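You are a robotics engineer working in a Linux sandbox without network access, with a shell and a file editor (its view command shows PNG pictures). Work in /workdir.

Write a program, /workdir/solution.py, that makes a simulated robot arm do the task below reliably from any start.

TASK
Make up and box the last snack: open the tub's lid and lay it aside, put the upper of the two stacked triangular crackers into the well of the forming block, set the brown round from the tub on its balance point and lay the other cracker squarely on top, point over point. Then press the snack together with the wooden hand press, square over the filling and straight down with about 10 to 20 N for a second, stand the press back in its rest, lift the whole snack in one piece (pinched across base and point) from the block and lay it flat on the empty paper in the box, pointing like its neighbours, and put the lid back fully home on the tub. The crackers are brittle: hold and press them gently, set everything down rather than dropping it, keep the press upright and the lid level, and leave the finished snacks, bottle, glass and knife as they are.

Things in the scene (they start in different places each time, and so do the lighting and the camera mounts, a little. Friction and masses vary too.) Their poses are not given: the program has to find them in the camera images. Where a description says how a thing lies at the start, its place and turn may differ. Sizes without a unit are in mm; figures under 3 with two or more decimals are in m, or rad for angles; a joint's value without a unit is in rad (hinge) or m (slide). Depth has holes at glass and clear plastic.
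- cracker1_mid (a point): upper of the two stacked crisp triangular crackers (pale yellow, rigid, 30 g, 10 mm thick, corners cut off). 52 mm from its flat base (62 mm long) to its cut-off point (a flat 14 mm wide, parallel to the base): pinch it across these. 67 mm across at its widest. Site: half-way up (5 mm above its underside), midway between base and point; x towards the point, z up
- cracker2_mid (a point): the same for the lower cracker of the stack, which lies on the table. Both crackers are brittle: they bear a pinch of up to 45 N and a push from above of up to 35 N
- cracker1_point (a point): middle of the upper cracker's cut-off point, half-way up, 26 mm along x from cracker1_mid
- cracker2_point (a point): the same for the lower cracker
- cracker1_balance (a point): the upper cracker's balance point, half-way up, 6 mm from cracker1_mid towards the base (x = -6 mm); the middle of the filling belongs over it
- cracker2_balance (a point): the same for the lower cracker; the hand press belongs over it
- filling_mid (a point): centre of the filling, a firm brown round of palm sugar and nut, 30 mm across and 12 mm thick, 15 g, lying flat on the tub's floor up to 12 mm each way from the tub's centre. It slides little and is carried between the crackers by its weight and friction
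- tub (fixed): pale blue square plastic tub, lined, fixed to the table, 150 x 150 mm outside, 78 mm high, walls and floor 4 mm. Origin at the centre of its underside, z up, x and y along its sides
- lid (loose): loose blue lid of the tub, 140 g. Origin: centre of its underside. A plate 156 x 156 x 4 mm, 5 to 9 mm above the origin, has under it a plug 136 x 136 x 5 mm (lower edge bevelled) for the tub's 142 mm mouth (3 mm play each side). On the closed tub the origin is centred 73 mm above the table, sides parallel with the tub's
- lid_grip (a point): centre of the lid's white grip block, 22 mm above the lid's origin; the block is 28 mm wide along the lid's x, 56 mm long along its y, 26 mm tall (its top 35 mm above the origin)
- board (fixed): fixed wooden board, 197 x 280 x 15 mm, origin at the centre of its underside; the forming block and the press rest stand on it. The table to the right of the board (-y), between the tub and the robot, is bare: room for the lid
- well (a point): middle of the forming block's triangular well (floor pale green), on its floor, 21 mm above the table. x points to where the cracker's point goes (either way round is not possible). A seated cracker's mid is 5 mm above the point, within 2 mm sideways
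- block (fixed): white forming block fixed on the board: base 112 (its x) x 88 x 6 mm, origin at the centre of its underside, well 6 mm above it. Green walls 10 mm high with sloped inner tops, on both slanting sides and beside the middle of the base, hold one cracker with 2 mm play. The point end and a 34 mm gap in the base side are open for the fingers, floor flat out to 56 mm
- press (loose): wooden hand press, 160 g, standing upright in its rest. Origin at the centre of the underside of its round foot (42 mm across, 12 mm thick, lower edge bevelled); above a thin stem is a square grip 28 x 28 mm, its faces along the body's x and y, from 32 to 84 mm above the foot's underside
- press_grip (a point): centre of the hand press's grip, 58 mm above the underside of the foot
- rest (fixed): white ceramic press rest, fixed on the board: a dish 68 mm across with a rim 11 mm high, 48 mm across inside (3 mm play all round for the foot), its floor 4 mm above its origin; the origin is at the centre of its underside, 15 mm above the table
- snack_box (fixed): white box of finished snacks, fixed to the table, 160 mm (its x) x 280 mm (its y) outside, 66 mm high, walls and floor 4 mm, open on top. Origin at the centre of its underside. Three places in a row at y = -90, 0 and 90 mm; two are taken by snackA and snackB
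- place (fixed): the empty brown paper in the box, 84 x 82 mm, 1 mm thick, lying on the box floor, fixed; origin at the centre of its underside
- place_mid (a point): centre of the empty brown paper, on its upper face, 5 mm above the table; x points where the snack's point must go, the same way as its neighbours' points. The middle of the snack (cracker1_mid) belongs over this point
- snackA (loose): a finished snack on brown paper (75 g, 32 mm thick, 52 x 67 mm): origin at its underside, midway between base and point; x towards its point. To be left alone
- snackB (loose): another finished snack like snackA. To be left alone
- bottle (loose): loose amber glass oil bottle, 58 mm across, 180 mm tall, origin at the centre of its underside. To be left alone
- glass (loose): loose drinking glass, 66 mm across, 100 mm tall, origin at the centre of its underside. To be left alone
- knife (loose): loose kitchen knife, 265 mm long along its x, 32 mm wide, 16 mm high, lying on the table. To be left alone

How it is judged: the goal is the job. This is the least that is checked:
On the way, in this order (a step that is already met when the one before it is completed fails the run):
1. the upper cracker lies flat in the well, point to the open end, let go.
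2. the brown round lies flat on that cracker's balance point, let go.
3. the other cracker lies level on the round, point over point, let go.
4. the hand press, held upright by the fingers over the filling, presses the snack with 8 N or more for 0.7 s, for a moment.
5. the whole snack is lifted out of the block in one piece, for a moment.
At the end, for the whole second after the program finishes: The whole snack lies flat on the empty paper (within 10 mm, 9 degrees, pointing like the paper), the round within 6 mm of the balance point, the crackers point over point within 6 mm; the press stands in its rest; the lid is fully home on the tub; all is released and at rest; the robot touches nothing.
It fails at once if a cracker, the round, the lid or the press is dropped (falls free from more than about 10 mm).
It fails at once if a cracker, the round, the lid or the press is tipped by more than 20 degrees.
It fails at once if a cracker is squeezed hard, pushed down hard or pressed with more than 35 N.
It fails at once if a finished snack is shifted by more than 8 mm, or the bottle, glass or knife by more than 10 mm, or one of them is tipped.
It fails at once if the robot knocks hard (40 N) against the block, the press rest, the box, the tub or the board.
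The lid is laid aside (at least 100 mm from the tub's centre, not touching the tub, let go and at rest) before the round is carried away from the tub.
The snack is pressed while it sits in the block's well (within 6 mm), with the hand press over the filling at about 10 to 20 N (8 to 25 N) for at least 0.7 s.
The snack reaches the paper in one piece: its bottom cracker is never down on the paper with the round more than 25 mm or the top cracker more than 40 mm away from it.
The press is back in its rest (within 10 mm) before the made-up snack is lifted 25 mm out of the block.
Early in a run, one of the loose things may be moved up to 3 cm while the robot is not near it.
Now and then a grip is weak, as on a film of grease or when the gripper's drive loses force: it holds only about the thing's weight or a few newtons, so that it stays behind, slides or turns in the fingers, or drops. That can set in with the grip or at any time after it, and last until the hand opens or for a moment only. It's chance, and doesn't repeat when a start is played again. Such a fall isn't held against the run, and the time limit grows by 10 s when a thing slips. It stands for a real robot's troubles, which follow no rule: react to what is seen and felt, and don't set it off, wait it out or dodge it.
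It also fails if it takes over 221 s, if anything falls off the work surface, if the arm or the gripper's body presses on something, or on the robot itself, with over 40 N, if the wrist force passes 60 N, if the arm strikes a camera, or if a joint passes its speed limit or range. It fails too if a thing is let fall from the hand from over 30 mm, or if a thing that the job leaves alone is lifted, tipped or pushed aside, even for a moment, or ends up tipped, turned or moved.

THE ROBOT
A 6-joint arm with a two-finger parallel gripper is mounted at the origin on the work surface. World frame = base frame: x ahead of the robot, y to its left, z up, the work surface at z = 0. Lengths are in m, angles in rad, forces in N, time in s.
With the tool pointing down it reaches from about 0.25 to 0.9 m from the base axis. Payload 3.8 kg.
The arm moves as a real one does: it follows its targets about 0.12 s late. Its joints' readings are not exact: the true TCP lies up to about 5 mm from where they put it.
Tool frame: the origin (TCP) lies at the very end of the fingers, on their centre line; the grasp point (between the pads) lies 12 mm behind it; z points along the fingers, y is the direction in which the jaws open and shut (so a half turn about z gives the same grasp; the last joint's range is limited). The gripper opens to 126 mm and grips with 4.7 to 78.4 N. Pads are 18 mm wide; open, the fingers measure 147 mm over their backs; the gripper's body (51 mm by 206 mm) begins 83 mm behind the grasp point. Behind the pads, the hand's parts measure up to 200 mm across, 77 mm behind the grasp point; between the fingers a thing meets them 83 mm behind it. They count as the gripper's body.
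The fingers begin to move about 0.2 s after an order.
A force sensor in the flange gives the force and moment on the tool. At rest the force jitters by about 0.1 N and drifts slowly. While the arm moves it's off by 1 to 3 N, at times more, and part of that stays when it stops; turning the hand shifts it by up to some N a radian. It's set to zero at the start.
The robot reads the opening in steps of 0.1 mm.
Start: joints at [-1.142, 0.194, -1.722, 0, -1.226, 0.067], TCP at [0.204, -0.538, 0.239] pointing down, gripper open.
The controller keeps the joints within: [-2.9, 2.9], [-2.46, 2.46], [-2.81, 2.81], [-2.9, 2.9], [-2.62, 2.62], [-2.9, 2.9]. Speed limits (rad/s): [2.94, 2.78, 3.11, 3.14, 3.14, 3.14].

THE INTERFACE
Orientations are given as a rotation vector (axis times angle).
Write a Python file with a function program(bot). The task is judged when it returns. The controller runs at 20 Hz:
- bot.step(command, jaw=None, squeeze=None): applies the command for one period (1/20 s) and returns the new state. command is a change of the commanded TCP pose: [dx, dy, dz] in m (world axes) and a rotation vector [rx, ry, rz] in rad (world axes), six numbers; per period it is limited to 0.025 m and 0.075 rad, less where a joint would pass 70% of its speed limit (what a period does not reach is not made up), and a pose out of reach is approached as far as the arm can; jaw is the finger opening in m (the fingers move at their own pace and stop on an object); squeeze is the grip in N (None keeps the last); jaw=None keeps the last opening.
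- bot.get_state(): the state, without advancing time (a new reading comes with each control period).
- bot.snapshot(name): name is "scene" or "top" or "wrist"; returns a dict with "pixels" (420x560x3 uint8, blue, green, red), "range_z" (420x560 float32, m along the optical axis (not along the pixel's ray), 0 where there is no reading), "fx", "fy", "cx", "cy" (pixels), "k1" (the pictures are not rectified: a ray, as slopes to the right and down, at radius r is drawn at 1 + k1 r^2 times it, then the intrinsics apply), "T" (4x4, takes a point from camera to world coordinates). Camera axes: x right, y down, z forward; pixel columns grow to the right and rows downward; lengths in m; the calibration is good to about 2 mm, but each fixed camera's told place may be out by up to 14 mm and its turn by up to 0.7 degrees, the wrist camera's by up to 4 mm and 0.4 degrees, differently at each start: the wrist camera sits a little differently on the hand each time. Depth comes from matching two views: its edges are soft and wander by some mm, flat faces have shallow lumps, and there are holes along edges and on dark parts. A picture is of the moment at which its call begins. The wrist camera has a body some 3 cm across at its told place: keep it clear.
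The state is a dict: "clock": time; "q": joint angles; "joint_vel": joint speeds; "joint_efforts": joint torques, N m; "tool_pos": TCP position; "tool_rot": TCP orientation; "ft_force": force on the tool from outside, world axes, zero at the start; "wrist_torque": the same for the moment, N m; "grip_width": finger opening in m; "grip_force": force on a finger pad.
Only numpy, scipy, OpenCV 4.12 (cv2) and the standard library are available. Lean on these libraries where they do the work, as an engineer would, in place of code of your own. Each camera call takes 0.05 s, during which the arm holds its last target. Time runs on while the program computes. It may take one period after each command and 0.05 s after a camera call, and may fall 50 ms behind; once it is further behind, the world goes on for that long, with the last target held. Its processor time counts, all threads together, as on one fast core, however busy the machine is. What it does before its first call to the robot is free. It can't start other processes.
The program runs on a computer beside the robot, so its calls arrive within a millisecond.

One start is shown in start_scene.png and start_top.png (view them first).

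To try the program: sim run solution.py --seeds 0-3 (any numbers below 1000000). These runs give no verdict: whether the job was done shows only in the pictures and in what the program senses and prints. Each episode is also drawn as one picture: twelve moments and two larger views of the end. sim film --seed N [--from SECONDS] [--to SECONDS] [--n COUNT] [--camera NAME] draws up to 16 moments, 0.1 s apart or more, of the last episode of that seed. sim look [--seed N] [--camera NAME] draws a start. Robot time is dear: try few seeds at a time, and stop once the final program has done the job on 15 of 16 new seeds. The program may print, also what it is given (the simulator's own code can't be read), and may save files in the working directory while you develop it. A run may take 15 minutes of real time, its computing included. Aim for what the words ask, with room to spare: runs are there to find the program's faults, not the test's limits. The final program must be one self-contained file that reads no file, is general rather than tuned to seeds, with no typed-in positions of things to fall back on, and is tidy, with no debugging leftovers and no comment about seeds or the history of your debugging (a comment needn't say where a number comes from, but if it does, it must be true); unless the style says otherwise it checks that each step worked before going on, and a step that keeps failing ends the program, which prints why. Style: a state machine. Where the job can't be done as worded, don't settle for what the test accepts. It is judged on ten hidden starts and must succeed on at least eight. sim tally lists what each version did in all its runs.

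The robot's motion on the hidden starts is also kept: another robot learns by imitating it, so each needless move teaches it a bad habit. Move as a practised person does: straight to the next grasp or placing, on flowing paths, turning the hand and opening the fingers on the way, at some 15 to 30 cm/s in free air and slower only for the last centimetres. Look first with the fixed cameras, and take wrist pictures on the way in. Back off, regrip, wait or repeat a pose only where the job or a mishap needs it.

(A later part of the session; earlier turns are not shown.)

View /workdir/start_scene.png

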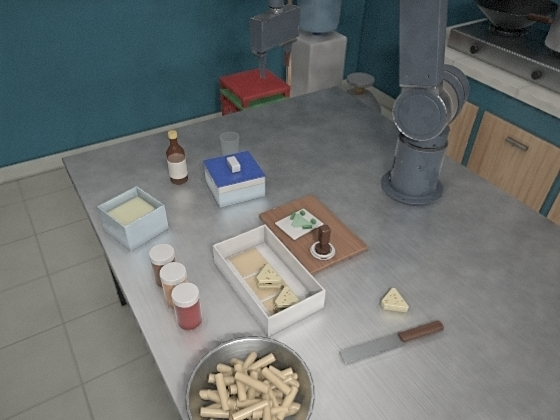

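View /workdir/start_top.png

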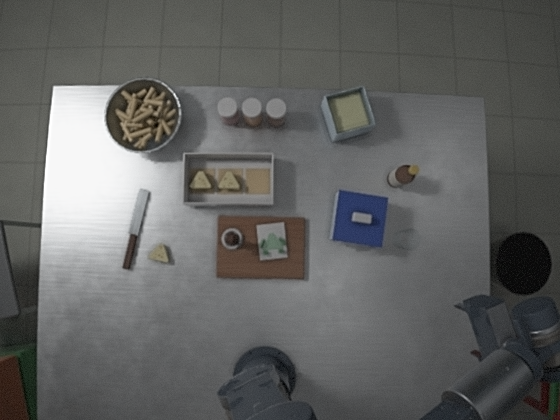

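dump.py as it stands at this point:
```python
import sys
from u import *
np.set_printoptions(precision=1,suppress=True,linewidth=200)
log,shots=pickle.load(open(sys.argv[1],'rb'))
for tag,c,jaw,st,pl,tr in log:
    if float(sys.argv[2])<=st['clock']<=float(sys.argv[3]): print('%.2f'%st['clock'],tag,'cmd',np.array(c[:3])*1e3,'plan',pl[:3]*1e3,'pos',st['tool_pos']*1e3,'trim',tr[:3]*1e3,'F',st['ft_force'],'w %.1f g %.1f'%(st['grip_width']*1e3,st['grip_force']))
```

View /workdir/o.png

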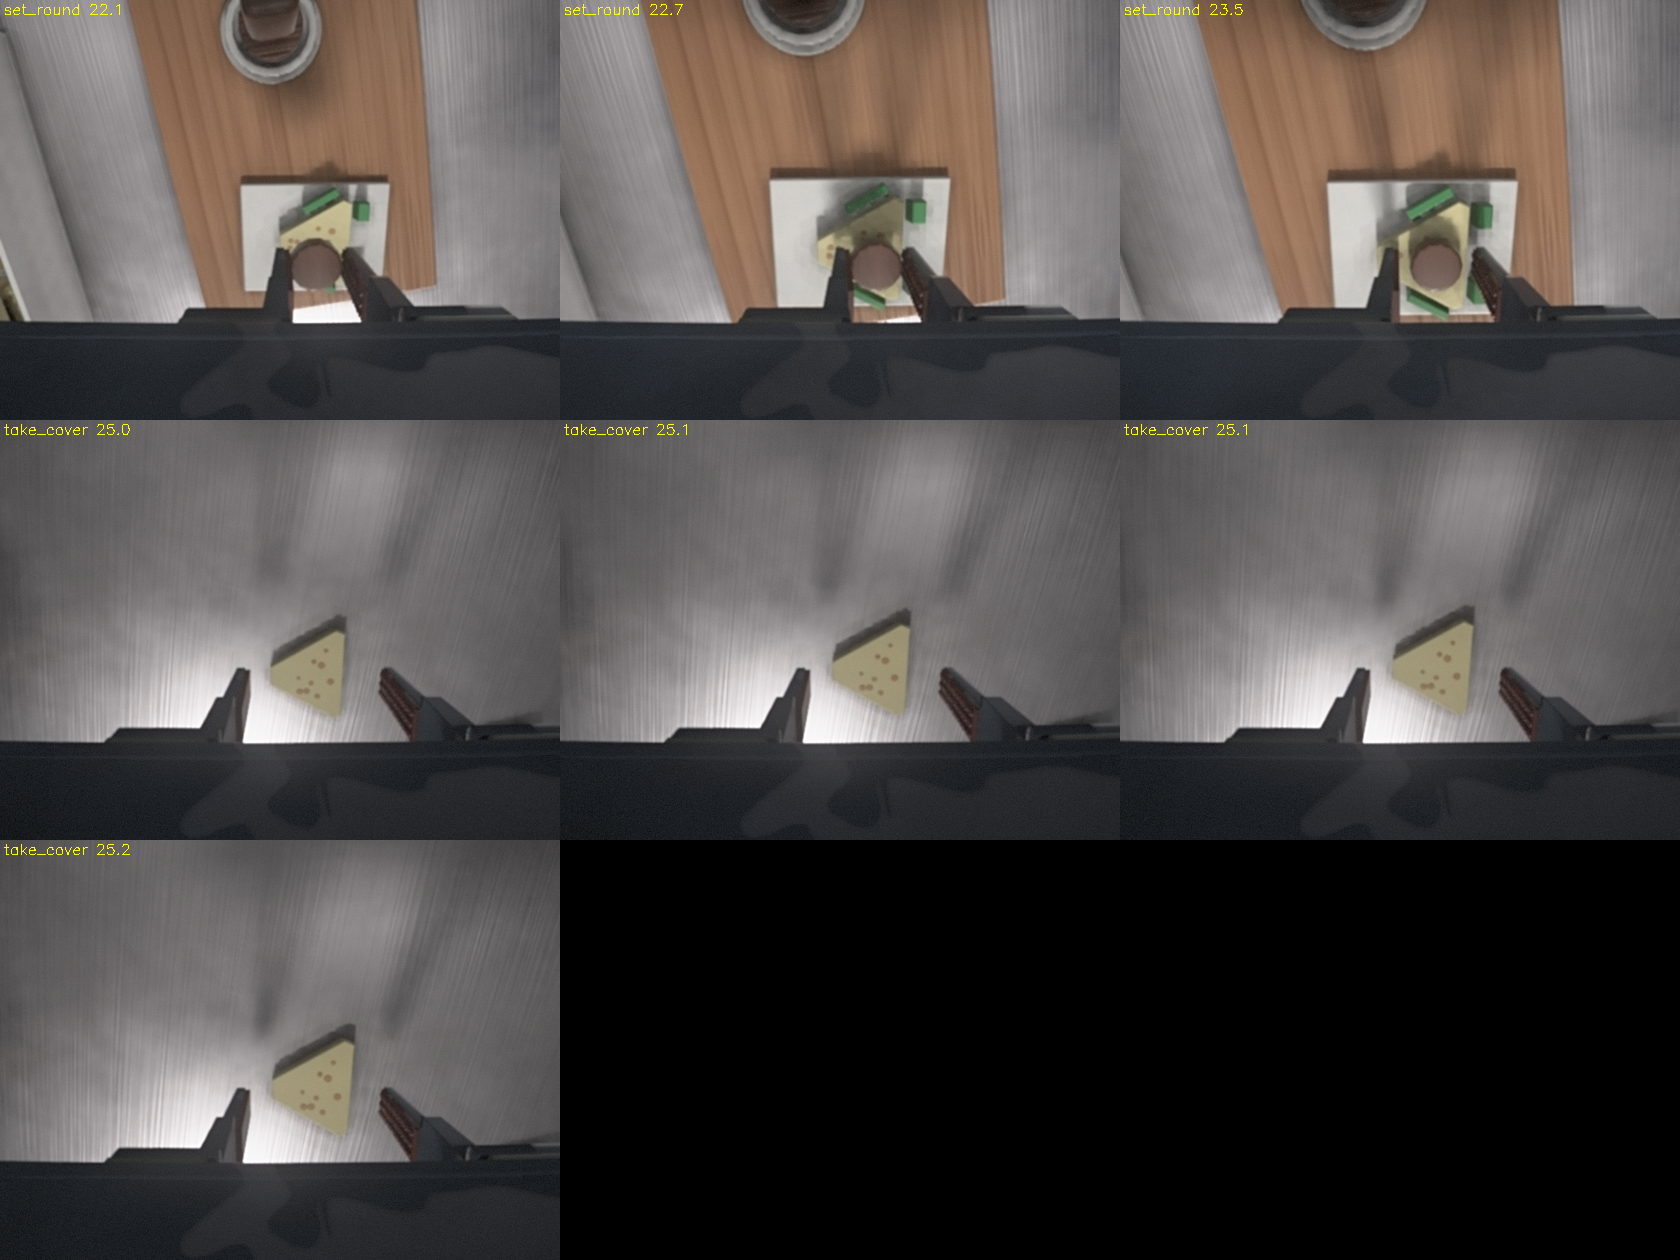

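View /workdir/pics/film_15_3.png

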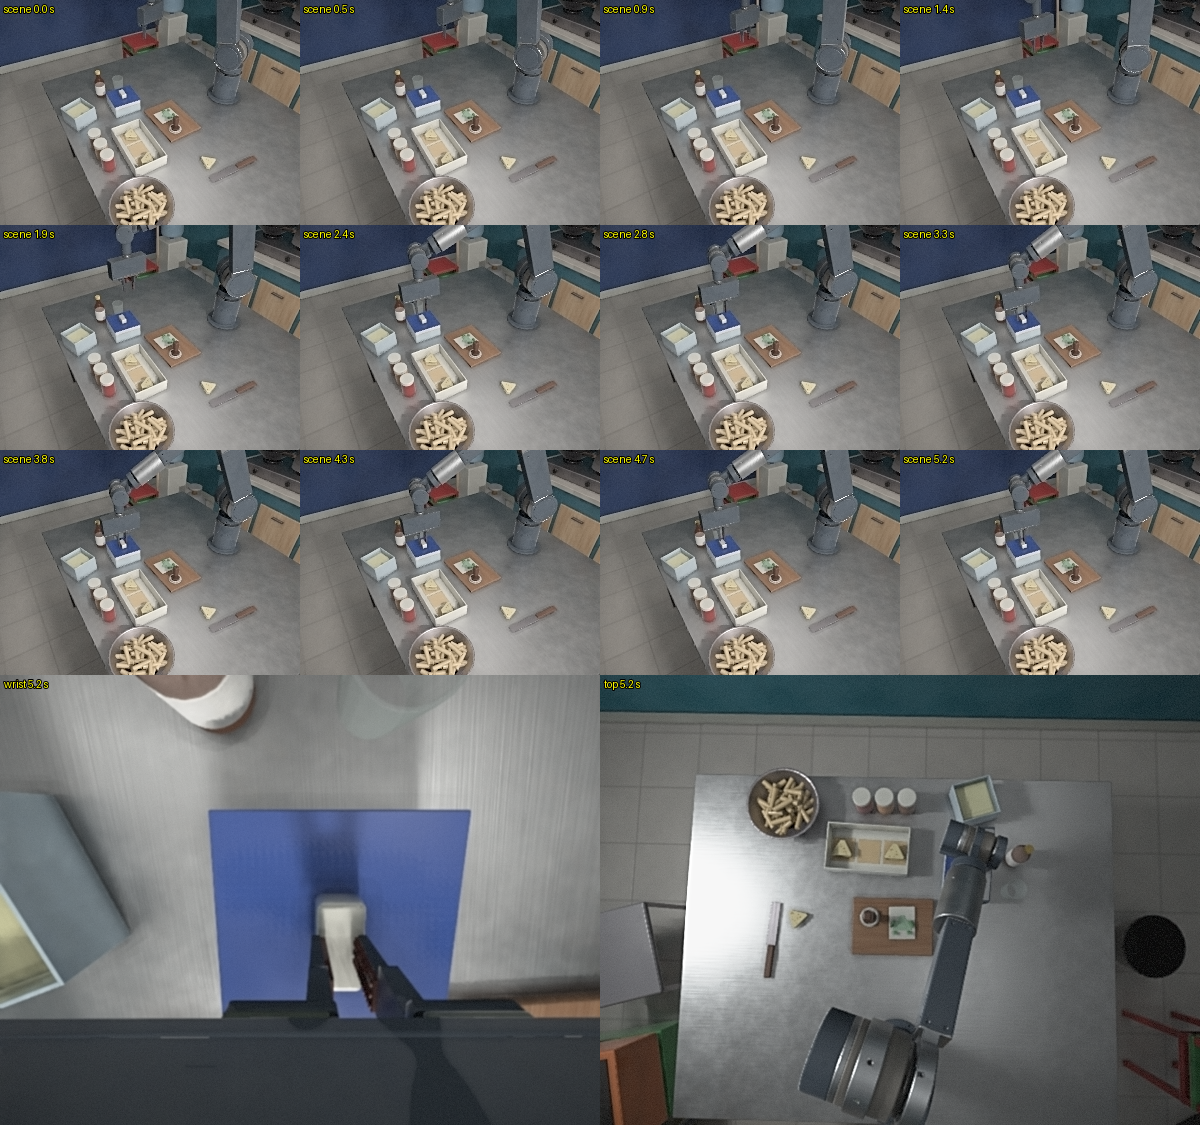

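```bash
cd /workdir; python3 dump.py runs/r223208370.pkl 15.0 16.0;python3 dump.py runs/r223208370.pkl 22.5 23.5; python3 dump.py runs/r223208370.pkl 7.1 7.7
```

```text
15.02 seat_bottom cmd [ 0.1  0.1 -0.9] plan [411.7  93.3  24. ] pos [411.4  93.   26.4] trim [0.2 0.1 0. ] F [-0.2  0.9 -0.3] w 51.9 g 11.0
15.07 seat_bottom cmd [ 0.   0.  -0.9] plan [411.7  93.3  23.2] pos [411.4  93.   25.3] trim [0.2 0.1 0. ] F [-0.1  1.  -0.2] w 51.9 g 11.0
15.12 seat_bottom cmd [ 0.   0.  -0.7] plan [411.7  93.3  22.5] pos [411.4  93.   24.3] trim [0.2 0.2 0. ] F [-0.1  1.5 -0.2] w 51.9 g 11.0
15.17 seat_bottom cmd [-0.   0.  -0.5] plan [411.7  93.3  22. ] pos [411.5  93.1  23.5] trim [0.2 0.2 0. ] F [-0.   1.3 -0.3] w 51.9 g 11.0
15.22 seat_bottom cmd [-0.  -0.  -0.3] plan [411.7  93.3  21.7] pos [411.6  93.1  22.7] trim [0.2 0.2 0. ] F [-0.3  1.7 -0.4] w 51.9 g 11.0
15.27 seat_bottom cmd [-0.  -0.  -0.3] plan [411.7  93.3  21.4] pos [411.7  93.1  22.2] trim [0.2 0.2 0. ] F [-0.2  1.5 -0.5] w 51.9 g 11.0
15.32 seat_bottom cmd [-0.  -0.  -0.3] plan [411.7  93.3  21.2] pos [411.8  93.2  21.9] trim [0.1 0.1 0. ] F [ 0.3  1.5 -0.4] w 51.9 g 11.0
15.37 seat_bottom cmd [-0.1 -0.  -0.3] plan [411.7  93.3  20.9] pos [412.   93.2  21.8] trim [0.  0.1 0. ] F [0.2 1.3 0.2] w 51.9 g 11.0
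15.42 seat_bottom cmd [-0.1 -0.  -0.3] plan [411.7  93.3  20.7] pos [412.1  93.3  21.7] trim [-0.   0.1  0. ] F [-0.2  1.4  0.4] w 51.9 g 11.0
15.47 seat_bottom cmd [-0.1 -0.  -0.3] plan [411.7  93.3  20.4] pos [412.3  93.3  21.6] trim [-0.1  0.1  0. ] F [-0.3  1.7  0.3] w 51.9 g 11.0
15.52 seat_bottom cmd [-0.1 -0.  -0.3] plan [411.7  93.3  20.2] pos [412.4  93.4  21.5] trim [-0.2  0.   0. ] F [-0.4  1.3 -0.2] w 51.9 g 11.0
15.57 seat_bottom cmd [-0.1 -0.  -0.3] plan [411.7  93.3  19.9] pos [412.4  93.4  21.3] trim [-0.3 -0.   0. ] F [-0.   1.2  0.1] w 51.9 g 11.0
15.62 seat_bottom cmd [-0.1 -0.  -0.3] plan [411.7  93.3  19.7] pos [412.3  93.3  21. ] trim [-0.4 -0.   0. ] F [0.5 1.8 7.8] w 51.9 g 11.0
15.67 seat_bottom cmd [-0. -0.  1.] plan [411.7  93.3  20.7] pos [412.3  93.3  20.9] trim [-0.4 -0.   0. ] F [-0.1  1.5 10.9] w 51.9 g 11.0
15.72 seat_bottom cmd [0. 0. 0.] plan [411.7  93.3  20.7] pos [412.3  93.3  20.9] trim [-0.4 -0.   0. ] F [-0.4  1.3 11.4] w 51.9 g 11.0
15.77 seat_bottom cmd [0. 0. 0.] plan [411.7  93.3  20.7] pos [412.3  93.4  20.9] trim [-0.4 -0.   0. ] F [-0.5  1.2 11.3] w 51.9 g 11.0
15.82 seat_bottom cmd [0. 0. 0.] plan [411.7  93.3  20.7] pos [412.3  93.3  20.9] trim [-0.4 -0.   0. ] F [-0.3  1.3 11.1] w 51.9 g 11.0
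15.87 seat_bottom cmd [0. 0. 0.] plan [411.7  93.3  20.7] pos [412.1  93.3  20.7] trim [-0.4 -0.   0. ] F [0.1 1.4 0.8] w 56.7 g 0.0
15.92 seat_bottom cmd [0. 0. 0.] plan [411.7  93.3  20.7] pos [411.7  93.2  20.6] trim [-0.4 -0.   0. ] F [-0.1  1.4 -0.2] w 63.7 g 0.0
22.52 set_round cmd [ 0.1  0.1 -3.2] plan [405.8  96.3  44.7] pos [406.6  95.8  53.7] trim [-1.   0.4  0. ] F [0.4 1.6 0. ] w 29.5 g 10.0
22.57 set_round cmd [ 0.2 -0.  -2.9] plan [405.8  96.3  41.8] pos [405.9  96.1  50.2] trim [-0.8  0.4  0. ] F [ 0.1  1.3 -0. ] w 29.5 g 10.0
22.62 set_round cmd [ 0.3 -0.1 -2.5] plan [405.8  96.3  39.3] pos [405.4  96.3  46.7] trim [-0.5  0.3  0. ] F [-0.   1.8 -0.1] w 29.5 g 10.0
22.67 set_round cmd [ 0.3 -0.1 -1.9] plan [405.8  96.3  37.3] pos [405.1  96.3  43.3] trim [-0.2  0.2  0. ] F [-0.   1.7 -0.2] w 29.5 g 10.0
22.77 set_round cmd [ 0.3 -0.1 -1.3] plan [405.9  96.3  36. ] pos [404.9  96.2  38.2] trim [0.1 0.1 0. ] F [-0.7  1.8  0.1] w 29.5 g 10.0
22.82 set_round cmd [ 0.4 -0.  -0.8] plan [406.   96.3  35.2] pos [405.   96.2  36.9] trim [0.3 0.1 0. ] F [-0.2  1.6  0. ] w 29.5 g 10.0
22.87 set_round cmd [ 0.4 -0.1 -0.6] plan [406.4  96.2  34.6] pos [405.3  96.4  36.1] trim [0.4 0.1 0. ] F [-0.2  1.3  0. ] w 29.5 g 10.0
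22.92 set_round cmd [ 0.4 -0.1 -0.5] plan [406.8  96.1  34.1] pos [405.6  96.5  35.4] trim [0.4 0.  0. ] F [ 0.3  1.3 -0.1] w 29.5 g 10.0
22.97 set_round cmd [ 0.4 -0.1 -0.5] plan [407.3  96.   33.6] pos [405.7  96.5  34.8] trim [ 0.3 -0.   0. ] F [0.2 1.3 0. ] w 29.5 g 10.0
23.02 set_round cmd [ 0.3 -0.1 -0.4] plan [407.6  96.   33.2] pos [405.7  96.5  34.1] trim [ 0.3 -0.1  0. ] F [-0.2  1.7  0.4] w 29.5 g 10.0
23.07 set_round cmd [ 0.3 -0.1 -0.3] plan [407.8  95.9  32.8] pos [405.7  96.5  33.4] trim [ 0.4 -0.1  0. ] F [0.  1.4 0.1] w 29.5 g 10.0
23.12 set_round cmd [ 0.2 -0.1 -0.3] plan [407.8  95.9  32.6] pos [405.6  96.5  32.8] trim [ 0.6 -0.2  0. ] F [-0.5  1.2  0.3] w 29.5 g 10.0
23.17 set_round cmd [ 0.3 -0.  -0.3] plan [407.8  95.9  32.3] pos [405.5  96.4  32.2] trim [ 0.9 -0.2  0. ] F [-0.5  1.5  0.1] w 29.5 g 10.0
23.22 set_round cmd [ 0.3 -0.  -0.2] plan [407.8  95.9  32.1] pos [405.5  96.4  31.8] trim [ 1.2 -0.3  0. ] F [-1.8  0.9  9.5] w 29.5 g 10.0
23.27 set_round cmd [ 0.2 -0.   1. ] plan [407.8  95.9  33.1] pos [405.5  96.4  31.6] trim [ 1.3 -0.3  0. ] F [-3.9  1.  15.6] w 29.5 g 10.0
23.32 set_round cmd [0. 0. 0.] plan [407.8  95.9  33.1] pos [405.6  96.5  31.6] trim [ 1.3 -0.3  0. ] F [-8.6 -0.3 15.6] w 29.6 g 10.0
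23.37 set_round cmd [0. 0. 0.] plan [407.8  95.9  33.1] pos [405.7  96.5  31.7] trim [ 1.3 -0.3  0. ] F [-5.9 -0.6 11.6] w 29.5 g 10.0
23.42 set_round cmd [0. 0. 0.] plan [407.8  95.9  33.1] pos [405.7  96.5  31.7] trim [ 1.3 -0.3  0. ] F [-6.2 -0.3 11.3] w 29.5 g 10.0
23.47 set_round cmd [0. 0. 0.] plan [407.8  95.9  33.1] pos [405.8  96.5  31.7] trim [ 1.3 -0.3  0. ] F [-1.   1.2  0.7] w 34.4 g 0.0
7.12 park_lid cmd [-0.   0.1 -0.2] plan [ 363.7 -238.7   12.5] pos [ 363.9 -238.9   13.7] trim [-0.2 -0.   0. ] F [-0.1  1.2 -1.4] w 27.8 g 30.0
7.17 park_lid cmd [-0.   0.1 -0.3] plan [ 363.7 -238.7   12.3] pos [ 364.  -239.    13.5] trim [-0.2  0.1  0. ] F [-0.   1.3 -1.1] w 27.8 g 30.0
7.22 park_lid cmd [-0.   0.1 -0.3] plan [ 363.7 -238.7   12. ] pos [ 364.  -239.    13.2] trim [-0.2  0.1  0. ] F [ 0.3  1.2 -1. ] w 27.8 g 30.0
7.27 park_lid cmd [-0.   0.1 -0.3] plan [ 363.7 -238.7   11.8] pos [ 363.7 -238.9   12.9] trim [-0.2  0.2  0. ] F [ 0.1  1.5 -0.9] w 27.8 g 30.0
7.32 park_lid cmd [ 0.1 -0.  -0.2] plan [ 363.7 -238.7   11.5] pos [ 363.4 -238.7   12.5] trim [-0.1  0.2  0. ] F [ 0.1  1.4 -0.8] w 27.8 g 30.0
7.37 park_lid cmd [ 0.1 -0.1 -0.2] plan [ 363.7 -238.7   11.3] pos [ 363.2 -238.6   12.2] trim [0.  0.1 0. ] F [ 0.4  1.7 -1.1] w 27.8 g 30.0
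7.42 park_lid cmd [ 0.1 -0.1 -0.2] plan [ 363.7 -238.7   11. ] pos [ 363.2 -238.6   11.9] trim [0.1 0.1 0. ] F [ 0.2  1.6 -1.3] w 27.8 g 30.0
7.47 park_lid cmd [ 0.1 -0.  -0.3] plan [ 363.7 -238.7   10.8] pos [ 363.2 -238.6   11.6] trim [0.2 0.  0. ] F [ 0.3  1.6 -1.6] w 27.8 g 30.0
7.52 park_lid cmd [ 0.1 -0.  -0.2] plan [ 363.7 -238.7   10.5] pos [ 363.2 -238.6   11.3] trim [0.3 0.  0. ] F [-1.2  2.6  9. ] w 27.8 g 30.0
7.57 park_lid cmd [ 0. -0.  1.] plan [ 363.7 -238.7   11.5] pos [ 363.2 -238.6   11.3] trim [ 0.3 -0.   0. ] F [-5.   6.7 29.4] w 27.8 g 30.0
7.62 park_lid cmd [0. 0. 0.] plan [ 363.7 -238.7   11.5] pos [ 363.2 -238.7   11.3] trim [ 0.3 -0.   0. ] F [-5.1  6.3 29.2] w 27.8 g 30.0
7.67 park_lid cmd [0. 0. 0.] plan [ 363.7 -238.7   11.5] pos [ 363.2 -238.6   11.3] trim [ 0.3 -0.   0. ] F [-5.   6.4 29. ] w 27.8 g 30.0
```

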